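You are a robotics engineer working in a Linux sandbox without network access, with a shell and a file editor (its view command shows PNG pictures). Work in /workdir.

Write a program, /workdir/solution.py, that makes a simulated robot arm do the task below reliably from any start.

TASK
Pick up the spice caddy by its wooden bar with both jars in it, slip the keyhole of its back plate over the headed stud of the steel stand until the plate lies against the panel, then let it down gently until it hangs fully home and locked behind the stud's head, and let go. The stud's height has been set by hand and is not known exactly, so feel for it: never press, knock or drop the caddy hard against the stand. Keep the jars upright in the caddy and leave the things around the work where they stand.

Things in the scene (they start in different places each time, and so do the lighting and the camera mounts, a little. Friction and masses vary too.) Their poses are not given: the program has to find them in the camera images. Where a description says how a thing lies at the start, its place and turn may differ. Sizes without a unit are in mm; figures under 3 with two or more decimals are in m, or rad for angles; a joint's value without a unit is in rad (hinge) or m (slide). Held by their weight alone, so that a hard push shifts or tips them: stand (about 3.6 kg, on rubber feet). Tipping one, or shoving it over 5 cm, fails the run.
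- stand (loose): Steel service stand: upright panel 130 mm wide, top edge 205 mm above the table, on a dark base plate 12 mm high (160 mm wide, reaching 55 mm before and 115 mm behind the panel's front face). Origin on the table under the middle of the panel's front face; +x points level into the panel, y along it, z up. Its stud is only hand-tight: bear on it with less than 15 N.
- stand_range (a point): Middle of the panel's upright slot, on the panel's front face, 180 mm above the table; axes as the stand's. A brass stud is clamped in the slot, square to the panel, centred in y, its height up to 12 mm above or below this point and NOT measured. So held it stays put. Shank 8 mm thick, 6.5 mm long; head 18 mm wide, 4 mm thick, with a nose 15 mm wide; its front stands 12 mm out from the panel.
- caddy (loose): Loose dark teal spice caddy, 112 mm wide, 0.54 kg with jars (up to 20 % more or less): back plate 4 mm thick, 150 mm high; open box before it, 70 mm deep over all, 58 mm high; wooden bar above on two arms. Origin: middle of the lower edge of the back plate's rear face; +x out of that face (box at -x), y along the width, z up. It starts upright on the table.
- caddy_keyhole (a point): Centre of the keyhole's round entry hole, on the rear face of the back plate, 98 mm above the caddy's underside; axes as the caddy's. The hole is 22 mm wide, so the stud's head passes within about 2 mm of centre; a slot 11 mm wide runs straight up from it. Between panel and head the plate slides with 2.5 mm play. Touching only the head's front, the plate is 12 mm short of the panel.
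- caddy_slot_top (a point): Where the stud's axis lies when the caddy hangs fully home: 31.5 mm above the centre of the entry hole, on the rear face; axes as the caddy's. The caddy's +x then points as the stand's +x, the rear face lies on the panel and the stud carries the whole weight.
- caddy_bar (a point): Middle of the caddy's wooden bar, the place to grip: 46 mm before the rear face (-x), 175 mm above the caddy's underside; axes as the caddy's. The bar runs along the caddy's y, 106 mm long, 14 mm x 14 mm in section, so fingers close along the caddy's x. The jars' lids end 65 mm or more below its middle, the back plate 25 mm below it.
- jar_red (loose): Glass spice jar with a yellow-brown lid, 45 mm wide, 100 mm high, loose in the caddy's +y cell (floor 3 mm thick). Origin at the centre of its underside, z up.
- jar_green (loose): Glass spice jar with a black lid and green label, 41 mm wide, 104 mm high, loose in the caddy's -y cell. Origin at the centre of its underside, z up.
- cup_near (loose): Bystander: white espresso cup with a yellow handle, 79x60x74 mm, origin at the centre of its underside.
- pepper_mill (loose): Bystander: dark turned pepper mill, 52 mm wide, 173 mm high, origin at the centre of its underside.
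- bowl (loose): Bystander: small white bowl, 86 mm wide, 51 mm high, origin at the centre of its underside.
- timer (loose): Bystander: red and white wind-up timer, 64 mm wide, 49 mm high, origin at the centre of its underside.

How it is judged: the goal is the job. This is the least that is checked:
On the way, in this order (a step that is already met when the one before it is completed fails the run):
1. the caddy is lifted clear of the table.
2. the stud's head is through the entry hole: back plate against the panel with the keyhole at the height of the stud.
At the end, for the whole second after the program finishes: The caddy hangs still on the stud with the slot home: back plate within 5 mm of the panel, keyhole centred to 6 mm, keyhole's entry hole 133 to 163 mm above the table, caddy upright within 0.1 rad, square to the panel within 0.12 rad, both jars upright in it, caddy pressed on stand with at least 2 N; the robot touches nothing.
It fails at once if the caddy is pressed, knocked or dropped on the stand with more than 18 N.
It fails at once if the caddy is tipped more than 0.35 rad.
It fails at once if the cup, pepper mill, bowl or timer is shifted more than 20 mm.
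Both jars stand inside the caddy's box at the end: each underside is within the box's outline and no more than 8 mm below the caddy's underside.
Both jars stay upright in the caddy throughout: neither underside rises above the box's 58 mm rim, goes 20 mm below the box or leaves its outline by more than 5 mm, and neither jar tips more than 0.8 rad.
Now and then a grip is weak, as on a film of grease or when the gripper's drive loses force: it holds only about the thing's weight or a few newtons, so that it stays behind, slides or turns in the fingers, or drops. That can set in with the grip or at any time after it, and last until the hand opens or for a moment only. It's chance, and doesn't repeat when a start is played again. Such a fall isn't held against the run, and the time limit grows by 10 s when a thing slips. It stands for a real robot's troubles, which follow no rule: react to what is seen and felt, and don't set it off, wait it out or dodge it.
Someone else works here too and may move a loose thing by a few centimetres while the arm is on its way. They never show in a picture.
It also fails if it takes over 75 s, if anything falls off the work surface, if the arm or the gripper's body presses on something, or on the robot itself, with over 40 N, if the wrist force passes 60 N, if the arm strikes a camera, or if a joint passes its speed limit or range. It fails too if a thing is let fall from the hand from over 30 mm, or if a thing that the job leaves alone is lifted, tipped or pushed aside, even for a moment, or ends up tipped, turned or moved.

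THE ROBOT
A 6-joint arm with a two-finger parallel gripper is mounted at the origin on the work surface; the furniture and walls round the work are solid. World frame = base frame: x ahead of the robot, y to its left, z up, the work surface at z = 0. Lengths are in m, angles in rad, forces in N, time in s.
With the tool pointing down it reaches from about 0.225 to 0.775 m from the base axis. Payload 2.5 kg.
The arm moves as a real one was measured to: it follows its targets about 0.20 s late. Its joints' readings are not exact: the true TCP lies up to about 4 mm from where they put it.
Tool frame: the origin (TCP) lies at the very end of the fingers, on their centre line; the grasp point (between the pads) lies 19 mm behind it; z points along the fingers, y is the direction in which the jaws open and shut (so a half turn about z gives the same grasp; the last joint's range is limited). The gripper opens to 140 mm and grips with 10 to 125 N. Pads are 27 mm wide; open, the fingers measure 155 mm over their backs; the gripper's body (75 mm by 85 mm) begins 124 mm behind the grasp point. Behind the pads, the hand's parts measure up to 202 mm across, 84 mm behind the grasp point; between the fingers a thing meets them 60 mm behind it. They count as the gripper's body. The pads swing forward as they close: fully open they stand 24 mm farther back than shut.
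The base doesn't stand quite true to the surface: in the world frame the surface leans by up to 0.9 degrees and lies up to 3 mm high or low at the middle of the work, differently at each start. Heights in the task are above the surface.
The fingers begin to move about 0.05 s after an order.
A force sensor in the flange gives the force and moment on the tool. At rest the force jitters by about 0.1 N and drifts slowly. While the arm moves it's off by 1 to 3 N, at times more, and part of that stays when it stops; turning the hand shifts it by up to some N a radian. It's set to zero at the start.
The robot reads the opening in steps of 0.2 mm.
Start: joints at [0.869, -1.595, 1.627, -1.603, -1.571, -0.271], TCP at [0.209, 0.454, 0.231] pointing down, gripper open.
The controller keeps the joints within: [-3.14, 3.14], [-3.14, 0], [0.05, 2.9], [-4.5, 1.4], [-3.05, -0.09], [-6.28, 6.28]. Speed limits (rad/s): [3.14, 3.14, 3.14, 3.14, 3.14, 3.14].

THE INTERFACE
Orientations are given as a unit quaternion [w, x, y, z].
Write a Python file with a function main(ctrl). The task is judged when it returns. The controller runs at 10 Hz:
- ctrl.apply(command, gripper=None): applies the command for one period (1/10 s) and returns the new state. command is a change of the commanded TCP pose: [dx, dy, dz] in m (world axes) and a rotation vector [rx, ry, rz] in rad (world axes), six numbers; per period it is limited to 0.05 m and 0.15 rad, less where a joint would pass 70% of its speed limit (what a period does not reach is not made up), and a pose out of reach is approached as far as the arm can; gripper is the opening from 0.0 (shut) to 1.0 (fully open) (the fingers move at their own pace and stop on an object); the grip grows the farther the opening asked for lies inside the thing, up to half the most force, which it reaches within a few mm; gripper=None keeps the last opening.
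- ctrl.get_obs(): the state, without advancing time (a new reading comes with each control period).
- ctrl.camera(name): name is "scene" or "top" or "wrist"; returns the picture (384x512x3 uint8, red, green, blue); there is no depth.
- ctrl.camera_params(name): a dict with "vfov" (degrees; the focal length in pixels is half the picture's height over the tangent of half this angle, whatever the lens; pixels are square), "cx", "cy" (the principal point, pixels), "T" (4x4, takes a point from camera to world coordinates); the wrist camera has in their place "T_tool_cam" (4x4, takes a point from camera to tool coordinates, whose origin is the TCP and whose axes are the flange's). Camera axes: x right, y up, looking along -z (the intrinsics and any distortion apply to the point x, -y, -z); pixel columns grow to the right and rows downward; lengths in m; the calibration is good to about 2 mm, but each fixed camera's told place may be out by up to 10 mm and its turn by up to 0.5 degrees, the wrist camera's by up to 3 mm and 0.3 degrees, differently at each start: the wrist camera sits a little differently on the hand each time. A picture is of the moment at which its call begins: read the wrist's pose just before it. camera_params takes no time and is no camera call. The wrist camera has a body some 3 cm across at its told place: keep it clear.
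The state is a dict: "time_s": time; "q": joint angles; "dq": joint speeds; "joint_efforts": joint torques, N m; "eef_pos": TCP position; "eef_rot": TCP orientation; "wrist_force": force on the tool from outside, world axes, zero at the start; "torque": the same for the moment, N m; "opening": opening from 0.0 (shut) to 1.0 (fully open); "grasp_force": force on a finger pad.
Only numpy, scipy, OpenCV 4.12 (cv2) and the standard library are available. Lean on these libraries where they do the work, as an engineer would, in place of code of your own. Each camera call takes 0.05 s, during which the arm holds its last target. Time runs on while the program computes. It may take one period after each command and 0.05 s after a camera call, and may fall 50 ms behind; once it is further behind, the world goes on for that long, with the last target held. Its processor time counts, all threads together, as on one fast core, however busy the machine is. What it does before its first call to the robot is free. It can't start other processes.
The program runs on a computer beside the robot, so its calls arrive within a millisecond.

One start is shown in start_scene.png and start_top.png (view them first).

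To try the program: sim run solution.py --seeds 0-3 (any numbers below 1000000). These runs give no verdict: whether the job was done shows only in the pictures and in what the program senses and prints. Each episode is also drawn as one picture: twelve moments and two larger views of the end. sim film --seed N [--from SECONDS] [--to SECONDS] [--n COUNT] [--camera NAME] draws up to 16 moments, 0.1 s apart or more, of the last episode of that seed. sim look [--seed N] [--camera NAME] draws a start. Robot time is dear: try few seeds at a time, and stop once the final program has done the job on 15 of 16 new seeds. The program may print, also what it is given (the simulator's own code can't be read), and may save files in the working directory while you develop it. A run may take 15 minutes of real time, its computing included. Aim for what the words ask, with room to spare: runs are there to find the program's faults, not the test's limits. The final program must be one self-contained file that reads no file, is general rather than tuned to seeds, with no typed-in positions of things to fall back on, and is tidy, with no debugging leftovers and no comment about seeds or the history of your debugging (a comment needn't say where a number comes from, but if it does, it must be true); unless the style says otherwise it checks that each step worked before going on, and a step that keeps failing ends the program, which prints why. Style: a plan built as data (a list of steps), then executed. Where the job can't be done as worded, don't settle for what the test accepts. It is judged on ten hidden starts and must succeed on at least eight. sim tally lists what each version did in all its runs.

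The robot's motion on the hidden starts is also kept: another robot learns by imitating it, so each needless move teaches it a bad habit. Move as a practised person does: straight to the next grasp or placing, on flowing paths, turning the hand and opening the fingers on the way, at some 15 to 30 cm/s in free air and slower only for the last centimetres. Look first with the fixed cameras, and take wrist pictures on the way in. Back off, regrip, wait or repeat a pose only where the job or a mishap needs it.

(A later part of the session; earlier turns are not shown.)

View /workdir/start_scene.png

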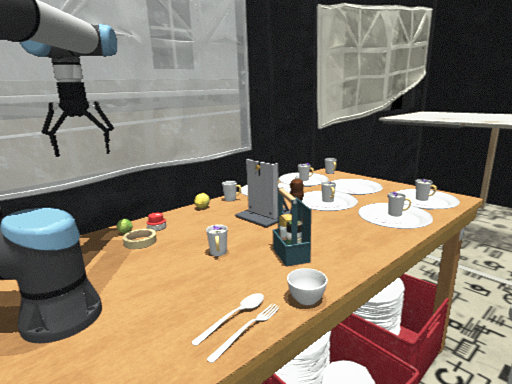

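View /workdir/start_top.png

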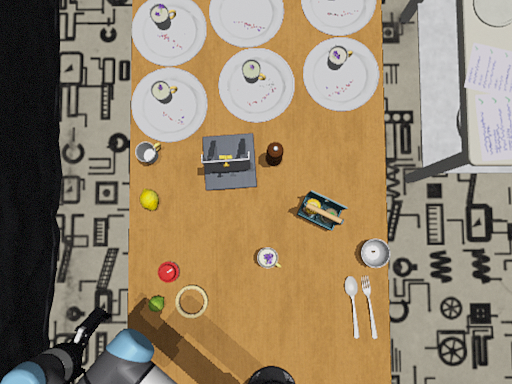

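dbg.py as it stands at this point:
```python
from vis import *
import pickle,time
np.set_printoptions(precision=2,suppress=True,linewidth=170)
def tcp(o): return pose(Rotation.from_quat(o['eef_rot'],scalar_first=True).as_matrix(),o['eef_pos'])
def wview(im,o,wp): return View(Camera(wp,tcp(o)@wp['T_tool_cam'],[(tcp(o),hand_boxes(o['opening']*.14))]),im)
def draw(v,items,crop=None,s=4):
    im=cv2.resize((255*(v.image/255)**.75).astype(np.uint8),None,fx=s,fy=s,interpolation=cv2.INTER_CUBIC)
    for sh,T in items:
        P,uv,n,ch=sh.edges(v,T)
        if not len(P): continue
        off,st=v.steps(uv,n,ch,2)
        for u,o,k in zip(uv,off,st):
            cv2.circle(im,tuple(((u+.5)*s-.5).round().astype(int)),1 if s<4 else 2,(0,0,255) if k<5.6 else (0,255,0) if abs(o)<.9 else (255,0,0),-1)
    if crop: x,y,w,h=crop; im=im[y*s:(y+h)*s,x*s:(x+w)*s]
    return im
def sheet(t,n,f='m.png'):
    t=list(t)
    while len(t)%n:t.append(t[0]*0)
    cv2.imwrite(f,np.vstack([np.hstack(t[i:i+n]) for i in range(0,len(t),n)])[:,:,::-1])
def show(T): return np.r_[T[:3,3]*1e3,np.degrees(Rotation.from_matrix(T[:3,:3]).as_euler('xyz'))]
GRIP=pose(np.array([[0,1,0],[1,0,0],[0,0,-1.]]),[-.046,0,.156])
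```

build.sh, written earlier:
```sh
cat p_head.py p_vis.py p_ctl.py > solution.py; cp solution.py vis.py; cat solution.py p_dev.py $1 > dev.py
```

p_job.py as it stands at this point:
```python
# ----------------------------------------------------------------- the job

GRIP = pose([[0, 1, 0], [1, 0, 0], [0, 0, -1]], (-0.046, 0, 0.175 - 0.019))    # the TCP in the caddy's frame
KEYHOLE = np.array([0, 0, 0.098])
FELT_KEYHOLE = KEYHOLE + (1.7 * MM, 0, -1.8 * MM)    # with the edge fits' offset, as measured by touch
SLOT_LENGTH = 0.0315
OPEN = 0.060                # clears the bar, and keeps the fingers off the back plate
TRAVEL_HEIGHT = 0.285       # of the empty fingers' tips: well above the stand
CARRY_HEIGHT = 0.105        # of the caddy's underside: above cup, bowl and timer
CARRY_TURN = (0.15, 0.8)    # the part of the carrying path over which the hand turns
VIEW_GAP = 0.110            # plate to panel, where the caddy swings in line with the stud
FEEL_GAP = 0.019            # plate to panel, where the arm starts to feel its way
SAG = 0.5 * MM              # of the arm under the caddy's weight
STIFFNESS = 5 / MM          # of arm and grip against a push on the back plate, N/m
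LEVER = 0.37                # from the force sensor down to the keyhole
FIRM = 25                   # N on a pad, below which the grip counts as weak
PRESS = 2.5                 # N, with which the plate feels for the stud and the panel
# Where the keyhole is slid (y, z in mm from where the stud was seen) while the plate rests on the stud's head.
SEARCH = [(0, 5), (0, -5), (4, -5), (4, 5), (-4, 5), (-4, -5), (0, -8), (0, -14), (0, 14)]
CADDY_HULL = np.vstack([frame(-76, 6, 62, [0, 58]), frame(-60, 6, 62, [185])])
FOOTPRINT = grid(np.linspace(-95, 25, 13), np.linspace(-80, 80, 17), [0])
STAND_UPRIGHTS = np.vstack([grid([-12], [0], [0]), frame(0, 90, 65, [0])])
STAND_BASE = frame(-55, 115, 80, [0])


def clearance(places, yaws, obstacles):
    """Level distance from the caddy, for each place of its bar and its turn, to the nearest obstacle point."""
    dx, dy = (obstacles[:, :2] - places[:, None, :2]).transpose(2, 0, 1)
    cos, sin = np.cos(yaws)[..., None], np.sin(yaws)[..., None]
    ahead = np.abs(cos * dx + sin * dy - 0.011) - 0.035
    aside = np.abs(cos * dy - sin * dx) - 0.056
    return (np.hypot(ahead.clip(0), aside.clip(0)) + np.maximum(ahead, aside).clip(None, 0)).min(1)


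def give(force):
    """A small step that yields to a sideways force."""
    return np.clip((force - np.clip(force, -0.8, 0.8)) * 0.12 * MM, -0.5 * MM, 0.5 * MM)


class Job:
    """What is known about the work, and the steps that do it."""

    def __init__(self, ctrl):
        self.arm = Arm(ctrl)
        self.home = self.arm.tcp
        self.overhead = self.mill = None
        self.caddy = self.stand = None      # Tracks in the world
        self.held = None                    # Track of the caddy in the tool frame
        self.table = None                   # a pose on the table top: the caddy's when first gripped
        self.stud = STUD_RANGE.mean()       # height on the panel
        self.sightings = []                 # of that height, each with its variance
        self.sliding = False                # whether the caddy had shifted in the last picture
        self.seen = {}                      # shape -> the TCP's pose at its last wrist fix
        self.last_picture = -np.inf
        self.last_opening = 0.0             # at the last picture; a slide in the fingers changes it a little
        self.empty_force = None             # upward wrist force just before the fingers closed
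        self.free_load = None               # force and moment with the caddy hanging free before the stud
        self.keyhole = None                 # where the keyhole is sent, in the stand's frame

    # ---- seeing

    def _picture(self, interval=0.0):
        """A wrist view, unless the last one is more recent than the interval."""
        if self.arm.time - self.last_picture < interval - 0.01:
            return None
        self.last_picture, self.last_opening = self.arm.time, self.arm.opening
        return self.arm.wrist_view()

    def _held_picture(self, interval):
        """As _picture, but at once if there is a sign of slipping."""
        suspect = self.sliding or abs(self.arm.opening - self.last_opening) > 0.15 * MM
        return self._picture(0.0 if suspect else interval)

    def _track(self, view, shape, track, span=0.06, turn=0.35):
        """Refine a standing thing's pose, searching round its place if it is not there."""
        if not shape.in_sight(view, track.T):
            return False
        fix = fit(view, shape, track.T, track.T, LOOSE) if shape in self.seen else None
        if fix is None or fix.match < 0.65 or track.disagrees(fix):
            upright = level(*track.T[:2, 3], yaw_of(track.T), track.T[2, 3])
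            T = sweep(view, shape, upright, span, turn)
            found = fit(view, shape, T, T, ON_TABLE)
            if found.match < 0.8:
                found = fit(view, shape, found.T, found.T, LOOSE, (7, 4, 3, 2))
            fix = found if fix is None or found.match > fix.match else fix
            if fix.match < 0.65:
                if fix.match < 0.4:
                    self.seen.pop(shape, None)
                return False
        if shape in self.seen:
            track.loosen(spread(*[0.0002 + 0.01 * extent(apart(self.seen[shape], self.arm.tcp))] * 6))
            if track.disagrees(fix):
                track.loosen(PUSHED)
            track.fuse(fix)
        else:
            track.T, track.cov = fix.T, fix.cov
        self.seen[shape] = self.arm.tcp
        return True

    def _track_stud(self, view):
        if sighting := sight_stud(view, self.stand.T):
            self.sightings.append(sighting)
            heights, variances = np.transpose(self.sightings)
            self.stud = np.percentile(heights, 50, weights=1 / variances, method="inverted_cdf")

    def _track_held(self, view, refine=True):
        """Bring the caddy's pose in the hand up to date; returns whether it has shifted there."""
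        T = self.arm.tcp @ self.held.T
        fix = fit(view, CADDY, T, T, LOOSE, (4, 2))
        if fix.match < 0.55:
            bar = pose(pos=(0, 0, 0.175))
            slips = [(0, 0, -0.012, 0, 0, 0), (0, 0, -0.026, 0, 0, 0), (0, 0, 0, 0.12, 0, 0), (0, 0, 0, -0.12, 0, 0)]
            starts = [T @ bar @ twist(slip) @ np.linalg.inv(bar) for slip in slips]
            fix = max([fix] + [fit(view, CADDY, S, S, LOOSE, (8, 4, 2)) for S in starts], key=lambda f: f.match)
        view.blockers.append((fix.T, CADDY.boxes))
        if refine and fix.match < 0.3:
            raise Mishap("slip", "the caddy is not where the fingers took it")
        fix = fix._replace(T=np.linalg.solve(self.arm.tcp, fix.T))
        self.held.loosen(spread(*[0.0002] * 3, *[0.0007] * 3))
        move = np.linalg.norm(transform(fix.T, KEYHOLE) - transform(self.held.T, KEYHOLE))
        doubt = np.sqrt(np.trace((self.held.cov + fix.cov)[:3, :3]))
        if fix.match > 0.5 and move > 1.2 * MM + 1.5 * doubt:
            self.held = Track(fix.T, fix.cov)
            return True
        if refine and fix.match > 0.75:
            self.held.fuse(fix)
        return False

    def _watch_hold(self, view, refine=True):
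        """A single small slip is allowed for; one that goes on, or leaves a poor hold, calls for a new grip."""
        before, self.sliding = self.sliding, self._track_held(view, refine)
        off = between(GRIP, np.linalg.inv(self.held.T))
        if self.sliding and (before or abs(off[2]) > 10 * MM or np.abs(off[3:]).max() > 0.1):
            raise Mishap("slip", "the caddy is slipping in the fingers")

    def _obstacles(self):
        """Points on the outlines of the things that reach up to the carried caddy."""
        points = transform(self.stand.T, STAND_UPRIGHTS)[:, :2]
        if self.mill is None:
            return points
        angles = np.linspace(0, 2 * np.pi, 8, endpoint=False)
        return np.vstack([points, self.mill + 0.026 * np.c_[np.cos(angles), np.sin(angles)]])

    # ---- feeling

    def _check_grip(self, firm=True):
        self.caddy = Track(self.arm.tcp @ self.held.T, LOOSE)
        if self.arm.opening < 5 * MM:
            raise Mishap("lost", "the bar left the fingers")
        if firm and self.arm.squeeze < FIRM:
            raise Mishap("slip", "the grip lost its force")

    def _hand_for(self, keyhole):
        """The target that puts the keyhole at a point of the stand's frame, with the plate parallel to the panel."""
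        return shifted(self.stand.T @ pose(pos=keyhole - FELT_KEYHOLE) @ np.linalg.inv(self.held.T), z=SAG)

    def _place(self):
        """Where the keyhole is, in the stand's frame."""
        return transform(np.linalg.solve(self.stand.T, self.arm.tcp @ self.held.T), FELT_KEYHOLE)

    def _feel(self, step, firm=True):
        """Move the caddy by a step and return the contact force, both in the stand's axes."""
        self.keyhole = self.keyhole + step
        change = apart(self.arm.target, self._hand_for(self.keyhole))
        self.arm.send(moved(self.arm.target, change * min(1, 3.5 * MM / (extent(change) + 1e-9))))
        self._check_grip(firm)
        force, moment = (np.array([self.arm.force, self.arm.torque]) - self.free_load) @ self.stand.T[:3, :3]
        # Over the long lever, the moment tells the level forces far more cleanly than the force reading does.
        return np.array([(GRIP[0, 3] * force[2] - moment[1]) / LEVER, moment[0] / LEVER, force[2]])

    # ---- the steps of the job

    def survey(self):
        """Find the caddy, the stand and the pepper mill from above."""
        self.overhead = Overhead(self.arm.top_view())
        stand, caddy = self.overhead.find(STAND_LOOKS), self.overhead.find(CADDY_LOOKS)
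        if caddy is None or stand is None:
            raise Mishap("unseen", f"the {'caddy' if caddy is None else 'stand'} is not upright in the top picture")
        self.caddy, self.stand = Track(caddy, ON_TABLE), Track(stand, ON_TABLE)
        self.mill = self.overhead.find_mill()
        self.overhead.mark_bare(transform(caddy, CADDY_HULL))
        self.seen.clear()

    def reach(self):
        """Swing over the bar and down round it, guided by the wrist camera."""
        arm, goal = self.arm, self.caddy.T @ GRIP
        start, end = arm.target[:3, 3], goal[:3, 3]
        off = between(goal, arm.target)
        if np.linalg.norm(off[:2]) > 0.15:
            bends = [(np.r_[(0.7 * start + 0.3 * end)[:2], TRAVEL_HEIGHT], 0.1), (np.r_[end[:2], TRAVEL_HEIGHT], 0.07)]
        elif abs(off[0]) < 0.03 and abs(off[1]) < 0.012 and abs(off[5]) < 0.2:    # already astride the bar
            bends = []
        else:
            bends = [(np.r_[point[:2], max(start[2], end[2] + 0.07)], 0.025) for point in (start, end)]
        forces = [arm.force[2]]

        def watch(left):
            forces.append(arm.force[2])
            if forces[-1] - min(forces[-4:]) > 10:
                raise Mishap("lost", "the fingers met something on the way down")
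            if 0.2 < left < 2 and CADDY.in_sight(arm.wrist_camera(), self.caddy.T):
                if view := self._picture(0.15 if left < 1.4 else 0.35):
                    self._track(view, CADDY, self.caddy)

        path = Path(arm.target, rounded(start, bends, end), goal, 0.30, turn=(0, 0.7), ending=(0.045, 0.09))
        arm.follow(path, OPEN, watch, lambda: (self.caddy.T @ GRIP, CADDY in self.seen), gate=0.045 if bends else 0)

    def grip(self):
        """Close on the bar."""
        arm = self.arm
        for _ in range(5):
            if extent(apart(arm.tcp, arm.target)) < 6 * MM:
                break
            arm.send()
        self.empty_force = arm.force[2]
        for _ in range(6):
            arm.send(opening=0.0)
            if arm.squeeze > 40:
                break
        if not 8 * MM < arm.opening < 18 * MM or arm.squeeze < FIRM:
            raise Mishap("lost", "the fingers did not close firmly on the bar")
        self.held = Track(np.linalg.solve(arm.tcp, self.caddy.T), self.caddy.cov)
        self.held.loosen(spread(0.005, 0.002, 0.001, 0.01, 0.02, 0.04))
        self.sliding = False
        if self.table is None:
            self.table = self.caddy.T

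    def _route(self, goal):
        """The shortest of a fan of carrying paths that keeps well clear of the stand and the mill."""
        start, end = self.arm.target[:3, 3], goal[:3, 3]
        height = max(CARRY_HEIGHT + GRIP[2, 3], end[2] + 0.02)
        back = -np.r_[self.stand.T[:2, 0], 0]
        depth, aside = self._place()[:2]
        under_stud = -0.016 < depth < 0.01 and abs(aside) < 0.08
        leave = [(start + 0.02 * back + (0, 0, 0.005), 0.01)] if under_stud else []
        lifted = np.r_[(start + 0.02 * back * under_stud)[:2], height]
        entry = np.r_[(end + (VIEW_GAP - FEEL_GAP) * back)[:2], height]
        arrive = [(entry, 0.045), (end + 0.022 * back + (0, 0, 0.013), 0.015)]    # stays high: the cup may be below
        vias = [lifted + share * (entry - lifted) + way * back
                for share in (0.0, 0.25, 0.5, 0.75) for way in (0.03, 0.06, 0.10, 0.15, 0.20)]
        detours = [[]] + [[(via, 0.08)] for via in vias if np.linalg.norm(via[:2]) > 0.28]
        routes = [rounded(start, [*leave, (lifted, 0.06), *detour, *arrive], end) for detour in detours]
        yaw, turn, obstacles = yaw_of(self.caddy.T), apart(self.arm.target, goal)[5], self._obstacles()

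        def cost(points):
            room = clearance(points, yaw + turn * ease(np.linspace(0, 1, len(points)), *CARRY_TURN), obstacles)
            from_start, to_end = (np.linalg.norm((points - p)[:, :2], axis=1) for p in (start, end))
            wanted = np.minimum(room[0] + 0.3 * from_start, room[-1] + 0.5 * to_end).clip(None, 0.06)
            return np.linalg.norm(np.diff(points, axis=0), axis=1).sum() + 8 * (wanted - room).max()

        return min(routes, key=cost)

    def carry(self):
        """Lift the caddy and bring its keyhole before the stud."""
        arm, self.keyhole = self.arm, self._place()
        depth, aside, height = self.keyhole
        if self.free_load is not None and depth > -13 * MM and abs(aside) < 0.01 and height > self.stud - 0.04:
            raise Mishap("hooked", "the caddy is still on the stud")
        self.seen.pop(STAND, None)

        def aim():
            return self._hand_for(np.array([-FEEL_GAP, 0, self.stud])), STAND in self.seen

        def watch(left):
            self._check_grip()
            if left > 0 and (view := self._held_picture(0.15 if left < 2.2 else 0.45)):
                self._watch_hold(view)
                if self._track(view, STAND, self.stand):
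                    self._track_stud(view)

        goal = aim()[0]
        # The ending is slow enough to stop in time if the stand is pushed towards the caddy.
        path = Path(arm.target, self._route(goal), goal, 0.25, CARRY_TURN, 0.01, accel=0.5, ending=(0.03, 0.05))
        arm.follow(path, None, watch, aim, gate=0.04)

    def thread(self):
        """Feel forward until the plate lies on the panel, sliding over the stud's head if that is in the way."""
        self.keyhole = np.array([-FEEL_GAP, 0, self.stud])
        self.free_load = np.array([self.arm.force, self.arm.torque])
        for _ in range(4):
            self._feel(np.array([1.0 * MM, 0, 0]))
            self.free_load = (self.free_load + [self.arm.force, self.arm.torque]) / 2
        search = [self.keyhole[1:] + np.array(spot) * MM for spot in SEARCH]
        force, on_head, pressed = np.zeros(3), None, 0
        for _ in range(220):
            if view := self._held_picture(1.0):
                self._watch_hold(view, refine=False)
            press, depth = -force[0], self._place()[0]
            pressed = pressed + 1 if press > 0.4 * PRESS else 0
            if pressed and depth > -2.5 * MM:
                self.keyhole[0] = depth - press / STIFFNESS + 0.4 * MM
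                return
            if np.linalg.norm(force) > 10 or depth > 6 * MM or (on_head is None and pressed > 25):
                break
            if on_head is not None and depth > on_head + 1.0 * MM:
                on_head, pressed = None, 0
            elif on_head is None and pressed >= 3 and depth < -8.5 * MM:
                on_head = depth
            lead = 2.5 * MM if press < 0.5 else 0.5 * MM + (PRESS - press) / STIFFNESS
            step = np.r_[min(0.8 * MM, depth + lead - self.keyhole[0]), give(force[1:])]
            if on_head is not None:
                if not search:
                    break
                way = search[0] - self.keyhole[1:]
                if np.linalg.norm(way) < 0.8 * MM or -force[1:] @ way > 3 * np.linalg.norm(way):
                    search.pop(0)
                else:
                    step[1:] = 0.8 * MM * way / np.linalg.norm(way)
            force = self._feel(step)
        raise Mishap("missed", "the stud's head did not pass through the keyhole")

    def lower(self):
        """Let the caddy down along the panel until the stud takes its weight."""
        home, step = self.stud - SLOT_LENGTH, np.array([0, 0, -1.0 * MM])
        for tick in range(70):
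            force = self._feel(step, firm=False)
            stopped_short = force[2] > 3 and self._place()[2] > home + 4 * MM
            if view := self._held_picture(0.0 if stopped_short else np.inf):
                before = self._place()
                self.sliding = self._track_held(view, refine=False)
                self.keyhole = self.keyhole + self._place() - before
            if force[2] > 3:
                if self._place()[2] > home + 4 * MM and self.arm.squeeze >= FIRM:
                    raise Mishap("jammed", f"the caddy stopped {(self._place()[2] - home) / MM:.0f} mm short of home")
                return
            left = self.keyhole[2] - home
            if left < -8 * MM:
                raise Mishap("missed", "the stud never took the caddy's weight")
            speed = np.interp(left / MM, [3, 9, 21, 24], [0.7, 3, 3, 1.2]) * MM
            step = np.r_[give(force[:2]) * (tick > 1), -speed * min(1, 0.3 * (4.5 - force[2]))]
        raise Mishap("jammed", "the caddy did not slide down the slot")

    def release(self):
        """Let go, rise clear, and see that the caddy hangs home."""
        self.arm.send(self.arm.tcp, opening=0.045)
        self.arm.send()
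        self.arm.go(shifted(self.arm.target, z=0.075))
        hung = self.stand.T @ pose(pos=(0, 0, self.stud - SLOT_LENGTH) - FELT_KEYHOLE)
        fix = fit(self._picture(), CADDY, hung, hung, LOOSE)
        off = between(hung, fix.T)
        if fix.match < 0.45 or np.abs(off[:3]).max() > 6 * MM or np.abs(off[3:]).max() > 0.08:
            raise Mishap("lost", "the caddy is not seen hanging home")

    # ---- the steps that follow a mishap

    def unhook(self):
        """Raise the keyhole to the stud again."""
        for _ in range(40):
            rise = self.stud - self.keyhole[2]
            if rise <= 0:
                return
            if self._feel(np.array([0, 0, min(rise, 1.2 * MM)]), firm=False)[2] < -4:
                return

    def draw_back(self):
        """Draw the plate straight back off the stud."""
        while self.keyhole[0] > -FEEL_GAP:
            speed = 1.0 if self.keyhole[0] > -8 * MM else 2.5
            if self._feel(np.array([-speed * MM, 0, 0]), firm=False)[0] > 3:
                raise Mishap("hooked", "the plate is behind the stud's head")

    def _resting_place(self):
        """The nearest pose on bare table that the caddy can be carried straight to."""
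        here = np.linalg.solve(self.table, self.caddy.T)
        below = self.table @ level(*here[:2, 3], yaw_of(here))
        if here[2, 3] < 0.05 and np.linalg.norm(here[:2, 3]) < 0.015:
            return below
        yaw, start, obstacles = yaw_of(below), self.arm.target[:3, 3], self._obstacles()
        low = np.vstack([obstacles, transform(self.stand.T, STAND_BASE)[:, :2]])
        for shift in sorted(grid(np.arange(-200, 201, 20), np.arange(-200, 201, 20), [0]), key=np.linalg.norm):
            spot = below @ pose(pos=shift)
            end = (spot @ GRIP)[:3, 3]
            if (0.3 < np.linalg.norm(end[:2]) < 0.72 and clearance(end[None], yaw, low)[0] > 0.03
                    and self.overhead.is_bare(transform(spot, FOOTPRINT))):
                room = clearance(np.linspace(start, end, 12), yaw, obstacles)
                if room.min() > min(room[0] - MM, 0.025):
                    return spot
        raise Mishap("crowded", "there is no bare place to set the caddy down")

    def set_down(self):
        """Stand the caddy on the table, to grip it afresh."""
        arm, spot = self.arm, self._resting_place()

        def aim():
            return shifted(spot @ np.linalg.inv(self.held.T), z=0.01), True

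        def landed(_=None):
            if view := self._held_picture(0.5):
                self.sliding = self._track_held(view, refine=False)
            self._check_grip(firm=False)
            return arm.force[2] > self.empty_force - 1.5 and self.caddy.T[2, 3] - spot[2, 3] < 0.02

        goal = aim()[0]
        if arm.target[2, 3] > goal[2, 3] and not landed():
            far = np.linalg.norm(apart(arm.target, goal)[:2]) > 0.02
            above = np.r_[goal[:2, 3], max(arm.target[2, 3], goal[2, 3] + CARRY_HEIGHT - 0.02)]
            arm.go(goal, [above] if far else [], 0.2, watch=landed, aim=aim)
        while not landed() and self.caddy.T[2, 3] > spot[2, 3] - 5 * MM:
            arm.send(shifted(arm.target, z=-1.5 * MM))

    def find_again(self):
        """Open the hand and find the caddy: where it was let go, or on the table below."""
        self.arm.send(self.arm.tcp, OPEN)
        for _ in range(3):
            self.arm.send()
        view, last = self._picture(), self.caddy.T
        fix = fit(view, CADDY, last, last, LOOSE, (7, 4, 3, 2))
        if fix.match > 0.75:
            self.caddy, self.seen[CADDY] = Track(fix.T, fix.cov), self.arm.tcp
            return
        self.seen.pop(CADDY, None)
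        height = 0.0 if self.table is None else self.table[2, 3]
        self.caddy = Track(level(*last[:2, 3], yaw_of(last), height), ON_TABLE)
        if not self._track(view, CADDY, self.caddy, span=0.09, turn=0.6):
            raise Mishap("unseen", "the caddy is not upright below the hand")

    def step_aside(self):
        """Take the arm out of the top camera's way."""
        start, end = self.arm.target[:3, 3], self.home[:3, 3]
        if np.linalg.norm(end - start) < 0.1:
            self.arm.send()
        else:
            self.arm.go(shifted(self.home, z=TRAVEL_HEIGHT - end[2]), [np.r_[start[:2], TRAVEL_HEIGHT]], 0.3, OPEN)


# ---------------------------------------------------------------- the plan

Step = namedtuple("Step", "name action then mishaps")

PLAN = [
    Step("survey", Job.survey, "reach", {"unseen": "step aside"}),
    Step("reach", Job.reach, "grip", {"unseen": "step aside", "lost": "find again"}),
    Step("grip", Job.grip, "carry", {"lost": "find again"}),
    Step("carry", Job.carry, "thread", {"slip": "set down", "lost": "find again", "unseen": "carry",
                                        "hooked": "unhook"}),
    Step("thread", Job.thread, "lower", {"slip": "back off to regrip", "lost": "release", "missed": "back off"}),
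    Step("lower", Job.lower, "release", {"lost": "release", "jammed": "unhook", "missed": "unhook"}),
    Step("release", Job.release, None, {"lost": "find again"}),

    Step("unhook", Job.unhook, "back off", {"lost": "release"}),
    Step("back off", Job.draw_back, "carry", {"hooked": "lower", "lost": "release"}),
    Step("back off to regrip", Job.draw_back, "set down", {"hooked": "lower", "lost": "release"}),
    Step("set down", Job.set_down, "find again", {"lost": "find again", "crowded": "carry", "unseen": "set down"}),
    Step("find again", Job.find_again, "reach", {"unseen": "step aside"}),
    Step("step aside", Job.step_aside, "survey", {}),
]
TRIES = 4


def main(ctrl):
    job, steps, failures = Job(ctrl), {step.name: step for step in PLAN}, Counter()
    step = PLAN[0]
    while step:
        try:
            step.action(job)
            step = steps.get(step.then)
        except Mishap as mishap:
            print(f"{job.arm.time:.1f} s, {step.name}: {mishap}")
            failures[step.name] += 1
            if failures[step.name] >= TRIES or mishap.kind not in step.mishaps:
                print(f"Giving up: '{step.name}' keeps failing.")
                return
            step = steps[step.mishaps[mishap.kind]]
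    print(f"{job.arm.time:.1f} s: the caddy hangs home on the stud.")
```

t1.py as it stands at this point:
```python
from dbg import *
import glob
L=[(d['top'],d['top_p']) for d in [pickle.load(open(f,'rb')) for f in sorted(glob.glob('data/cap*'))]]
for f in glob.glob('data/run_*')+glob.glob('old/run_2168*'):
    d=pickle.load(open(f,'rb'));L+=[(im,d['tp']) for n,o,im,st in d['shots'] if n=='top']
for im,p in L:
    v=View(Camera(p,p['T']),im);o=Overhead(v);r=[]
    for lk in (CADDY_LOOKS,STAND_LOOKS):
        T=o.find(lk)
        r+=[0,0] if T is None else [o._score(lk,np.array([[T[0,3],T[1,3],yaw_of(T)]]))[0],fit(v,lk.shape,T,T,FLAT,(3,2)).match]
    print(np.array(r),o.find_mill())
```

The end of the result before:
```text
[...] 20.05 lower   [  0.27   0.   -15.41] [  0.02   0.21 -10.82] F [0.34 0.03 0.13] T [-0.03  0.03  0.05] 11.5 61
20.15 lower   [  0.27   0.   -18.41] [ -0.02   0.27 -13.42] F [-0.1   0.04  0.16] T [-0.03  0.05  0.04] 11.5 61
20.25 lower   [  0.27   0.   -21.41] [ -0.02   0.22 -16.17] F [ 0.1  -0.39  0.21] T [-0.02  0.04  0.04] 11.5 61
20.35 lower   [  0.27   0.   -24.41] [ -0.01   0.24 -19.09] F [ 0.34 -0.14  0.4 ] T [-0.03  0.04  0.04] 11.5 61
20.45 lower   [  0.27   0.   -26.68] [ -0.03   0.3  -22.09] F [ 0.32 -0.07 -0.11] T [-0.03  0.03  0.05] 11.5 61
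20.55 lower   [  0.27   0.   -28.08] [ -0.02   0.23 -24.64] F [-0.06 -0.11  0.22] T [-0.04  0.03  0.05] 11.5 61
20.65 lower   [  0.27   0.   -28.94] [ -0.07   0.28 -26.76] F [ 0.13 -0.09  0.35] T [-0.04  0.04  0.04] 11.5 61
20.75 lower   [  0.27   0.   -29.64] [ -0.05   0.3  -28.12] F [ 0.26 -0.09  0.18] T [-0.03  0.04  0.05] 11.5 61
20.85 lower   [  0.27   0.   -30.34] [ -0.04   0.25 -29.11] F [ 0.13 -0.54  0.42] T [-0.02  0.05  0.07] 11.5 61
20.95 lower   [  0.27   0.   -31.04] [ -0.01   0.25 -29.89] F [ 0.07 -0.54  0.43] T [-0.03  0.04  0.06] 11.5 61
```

```bash
cd /workdir && cat > t18.py <<'E'
from dbg import *
import sys
d=pickle.load(open('data/run_220827958.pkl','rb'));t=[]
log={round(o['time_s'],2):j for o,a,g,st,j in d['log']}
H=log[6.5]['held']
for n,o,im,st in d['shots']:
    if n!='wrist' or not 4<o['time_s']<9.6: continue
    v=wview(im,o,d['wp']);T=tcp(o)@H
    f=fit(v,CADDY,T,T,LOOSE,(4,2));bar = pose(pos=(0, 0, 0.175))
    slips = [(0, 0, -0.012, 0, 0, 0), (0, 0, -0.026, 0, 0, 0), (0, 0, 0, 0.12, 0, 0), (0, 0, 0, -0.12, 0, 0)]
    al=[fit(v,CADDY,S,S,LOOSE,(8,4,2)) for S in [T @ bar @ twist(s) @ np.linalg.inv(bar) for s in slips]]
    print('%.2f'%o['time_s'],st,'%.2f'%f.match,len(CADDY.edges(v,T)[0]),show(np.linalg.solve(T,f.T)).round(1),[('%.2f'%a.match,int(1e3*extent(between(T,a.T)))) for a in al])
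    if 6.3<o['time_s']<6.6: t+=[draw(v,[(CADDY,X)],(190,120,170,230),4) for X in (T,f.T,max(al,key=lambda a:a.match).T)]
sheet(t,3)
E
python3 t18.py
```

View /workdir/m.png

```text
4.10 carry 0.94 135 [-0.1  0.  -0.2 -0.   0.1  0.1] [('0.94', 0), ('0.95', 0), ('0.46', 20), ('0.65', 46)]
4.55 carry 0.91 135 [ 0.   0.  -0.  -0.   0.   0.1] [('0.91', 0), ('0.91', 0), ('0.40', 35), ('0.64', 46)]
5.00 carry 0.91 135 [-0.1 -0.3 -0.1 -0.1 -0.  -0.1] [('0.79', 18), ('0.79', 27), ('0.91', 0), ('0.56', 46)]
5.45 carry 0.94 135 [-0.1 -0.2  0.  -0.  -0.  -0.1] [('0.94', 0), ('0.82', 18), ('0.54', 14), ('0.64', 45)]
5.60 carry 0.93 135 [-0.1 -0.1  0.   0.  -0.  -0.1] [('0.93', 0), ('0.81', 17), ('0.92', 0), ('0.57', 45)]
5.75 carry 0.90 135 [-0.1  0.1  0.   0.  -0.  -0. ] [('0.90', 0), ('0.80', 17), ('0.91', 0), ('0.55', 45)]
5.90 carry 0.88 135 [-0.1  0.1 -0.1  0.   0.   0. ] [('0.88', 0), ('0.75', 17), ('0.89', 0), ('0.47', 47)]
6.05 carry 0.81 135 [-0. -0. -0. -0.  0.  0.] [('0.81', 0), ('0.69', 16), ('0.45', 13), ('0.57', 46)]
6.20 carry 0.68 135 [-0.  -0.2 -0.1 -0.   0.  -0. ] [('0.67', 0), ('0.57', 25), ('0.35', 33), ('0.57', 46)]
6.35 carry 0.67 135 [ 0.1 -0.1 -0.1 -0.  -0.1 -0. ] [('0.68', 0), ('0.55', 17), ('0.29', 49), ('0.58', 46)]
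6.50 carry 0.47 135 [ 0.4 -0.   0.1  0.  -0.2 -0.1] [('0.48', 1), ('0.53', 31), ('0.33', 39), ('0.63', 45)]
6.50 set_down 0.57 135 [ 0.2 -1.  -0.3 -0.2 -0.1 -0.3] [('0.57', 2), ('0.55', 33), ('0.33', 46), ('0.60', 46)]
7.00 set_down 0.62 135 [ 0.1 -0.8 -0.3 -0.2  0.  -0.3] [('0.63', 1), ('0.49', 22), ('0.35', 46), ('0.61', 46)]
7.55 set_down 0.92 135 [-0.3 -0.5 -0.1 -0.1  0.1 -0.2] [('0.92', 1), ('0.91', 1), ('0.92', 1), ('0.61', 45)]
8.10 set_down 0.93 135 [-0.2 -1.   0.1 -0.4  0.  -0.1] [('0.93', 2), ('0.93', 2), ('0.93', 2), ('0.66', 47)]
8.65 set_down 0.89 135 [-0.1 -1.3  0.1 -0.5 -0.   0. ] [('0.89', 2), ('0.89', 2), ('0.89', 2), ('0.63', 47)]
9.20 set_down 0.89 135 [-0.1 -1.4  0.2 -0.6 -0.  -0. ] [('0.89', 3), ('0.89', 3), ('0.89', 3), ('0.68', 47)]
```

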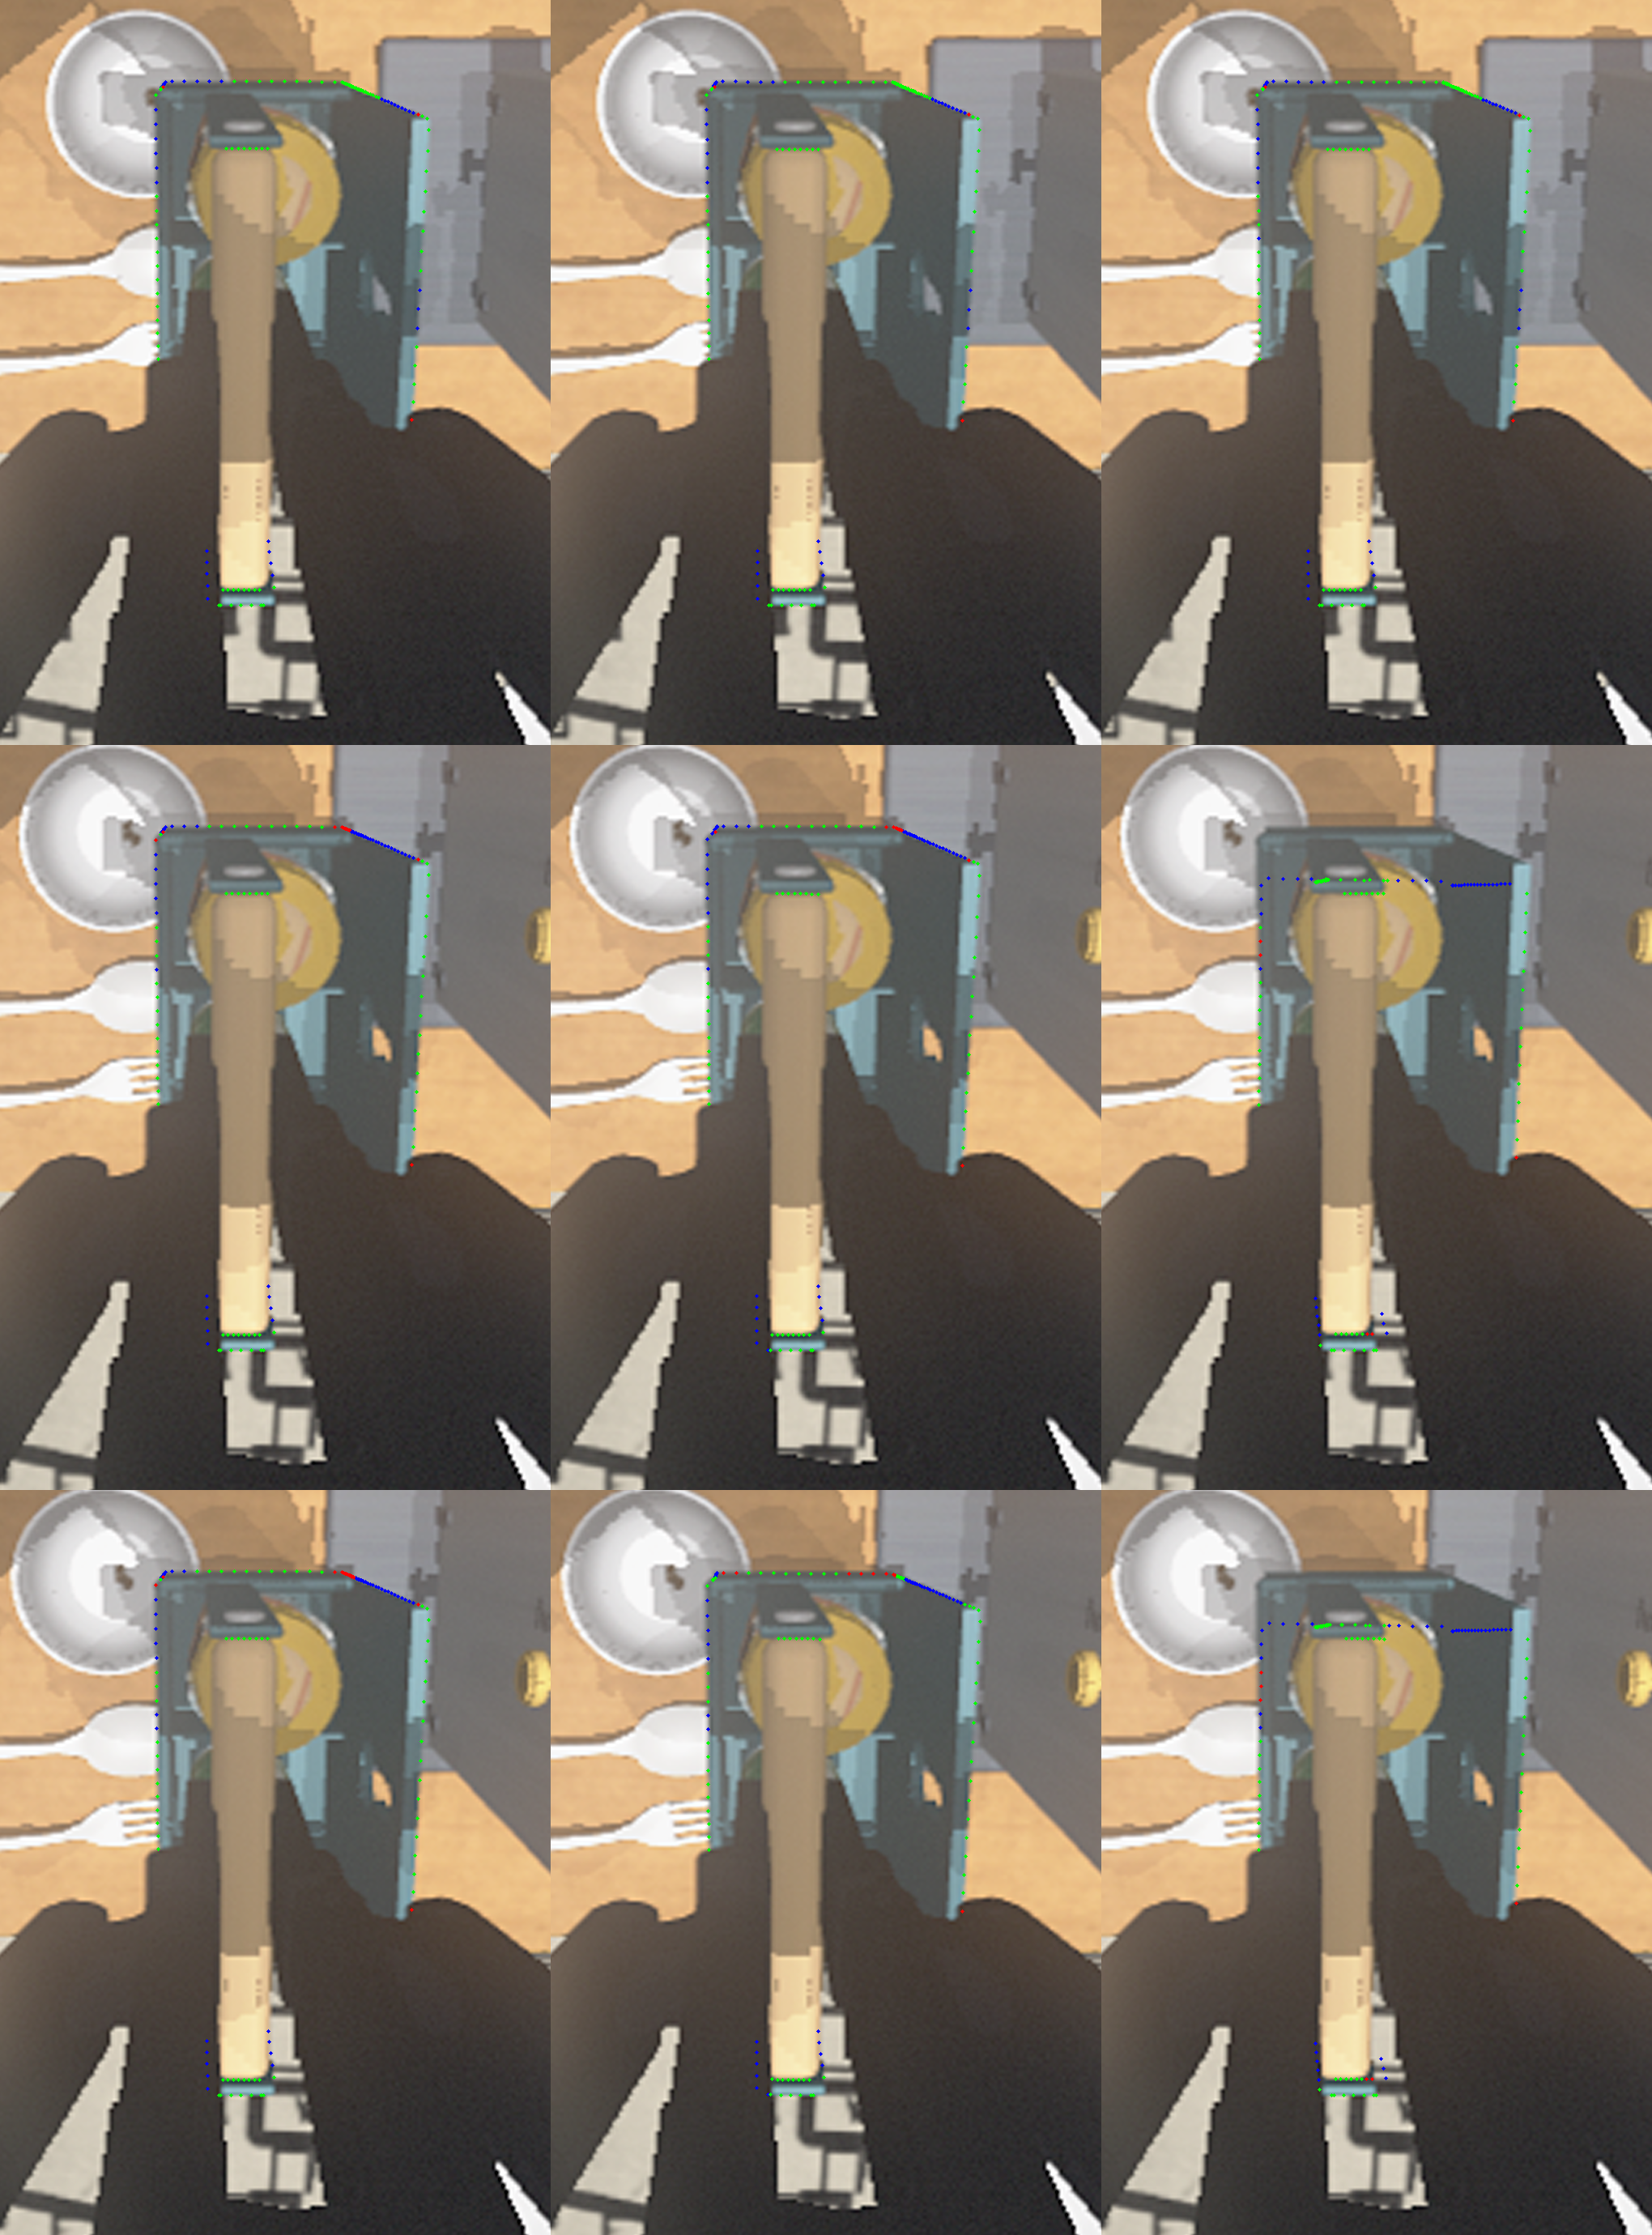

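```bash
cd /workdir && python3 - <<'E'
s=open('p_job.py').read()
def rep(a,b):
    global s
    assert s.count(a)==1,a
    s=s.replace(a,b)
rep("""            fix = max([fix] + [fit(view, CADDY, S, S, LOOSE, (8, 4, 2)) for S in starts], key=lambda f: f.match)
""","""            slipped = max((fit(view, CADDY, S, S, LOOSE, (8, 4, 2)) for S in starts), key=lambda f: f.match)
            if slipped.match > fix.match + 0.25:    # a grey background alone can spoil the match a little
                fix = slipped
""")
rep("""    def _obstacles(self):""","""    def _watch_stand(self, view):
        \"\"\"Notice a push on the stand; otherwise keep the pose that the keyhole was aimed by.\"\"\"
        now = Track(self.stand.T, self.stand.cov)
        if self._track(view, STAND, now) and extent(between(self.stand.T, now.T)) > 6 * MM:
            self.stand = now
            self.keyhole = self._place()
            raise Mishap("moved", "the stand has been moved")

    def _obstacles(self):""")
a=s.index("    def carry(self):");b=s.index("    def thread(self):")
s=s[:a]+'''    def _approach(self, route):
        """Bring the keyhole before the stud along route(goal), keeping caddy, stand and stud in view."""
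        def aim():
            return self._hand_for(np.array([-FEEL_GAP, 0, self.stud])), STAND in self.seen

        def watch(left):
            self._check_grip()
            if left > 0 and (view := self._held_picture(0.15 if left < 2.2 else 0.45)):
                self._watch_hold(view)
                if self._track(view, STAND, self.stand):
                    self._track_stud(view)

        goal = aim()[0]
        # The ending is slow, in case the stand is pushed towards the caddy.
        path = Path(self.arm.target, route(goal), goal, 0.25, CARRY_TURN, 0.01, accel=0.5, ending=(0.03, 0.05))
        self.arm.follow(path, None, watch, aim, gate=0.04)

    def carry(self):
        """Lift the caddy and take it to the stand."""
        depth, aside, height = self.keyhole = self._place()
        if self.free_load is not None and depth > -13 * MM and abs(aside) < 0.01 and height > self.stud - 0.04:
            raise Mishap("hooked", "the caddy is still on the stud")
        self.seen.pop(STAND, None)
        self._approach(self._route)

'''+s[b:]
rep("""            if view := self._held_picture(1.0):
                self._watch_hold(view, refine=False)
""","""            if view := self._held_picture(0.4):
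                self._watch_hold(view, refine=False)
                self._watch_stand(view)
""")
rep('''    def _resting_place(self):''','''    def line_up(self):
        """Follow the stand to its new place."""
        self.draw_back()
        self._approach(lambda goal: rounded(self.arm.target[:3, 3], [], goal[:3, 3]))

    def _resting_place(self):''')
rep("z=-1.5 * MM))","z=-1.0 * MM))")
rep('''{"slip": "back off to regrip", "lost": "release", "missed": "back off"}),''','''{"slip": "back off to regrip", "lost": "release", "missed": "back off",
                                         "moved": "line up"}),''')
rep('''    Step("unhook",''','''    Step("line up", Job.line_up, "thread", {"slip": "set down", "lost": "find again", "unseen": "carry",
                                            "hooked": "lower"}),
    Step("unhook",''')
open('p_job.py','w').write(s)
E
sh build.sh; cat > t19.py <<'E'
from dbg import *
import glob,types
for f in sorted(glob.glob('data/run_*')+glob.glob('old/run_22*')+glob.glob('old/run_219*')):
    d=pickle.load(open(f,'rb'));log={round(o['time_s'],2):j for o,a,g,st,j in d['log']};r=[]
    for n,o,im,st in d['shots']:
        if n!='wrist' or st!='thread': continue
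        j=log[round(o['time_s'],2)];v=wview(im,o,d['wp']);v.blockers.append((tcp(o)@j['held'],CADDY.boxes))
        me=types.SimpleNamespace(seen={STAND:tcp(o)},arm=types.SimpleNamespace(tcp=tcp(o)))
        tr=Track(j['stand'],spread(.0003,.0003,.0005,.002,.002,.002));t0=time.process_time();ok=Job._track(me,v,STAND,tr)
        r.append('%d/%.2f/%.1f/%dms'%(ok,fit(v,STAND,tr.T,tr.T,LOOSE).match,1e3*extent(between(j['stand'],tr.T)),1e3*(time.process_time()-t0)))
    print(f[-10:],*r)
E
OMP_NUM_THREADS=1 python3 t19.py
```

```text
822485.pkl 1/0.87/23.3/339ms 1/0.86/23.3/353ms 1/0.85/23.2/279ms 1/0.87/0.3/97ms 1/0.81/0.2/97ms
827958.pkl 1/0.89/0.2/93ms 1/0.94/0.4/87ms
037797.pkl 1/0.95/0.2/85ms 1/0.94/0.1/91ms
050398.pkl 1/0.92/0.2/94ms 1/0.92/0.1/84ms
245586.pkl 1/0.93/0.3/85ms 1/0.94/0.3/85ms
257012.pkl 1/0.95/0.2/102ms 1/0.95/0.3/110ms
277920.pkl 1/0.88/0.4/89ms 1/0.90/0.3/93ms
311680.pkl 1/0.94/0.3/97ms 1/0.94/0.6/88ms
353937.pkl 1/0.95/0.3/81ms 1/0.93/0.6/80ms
```

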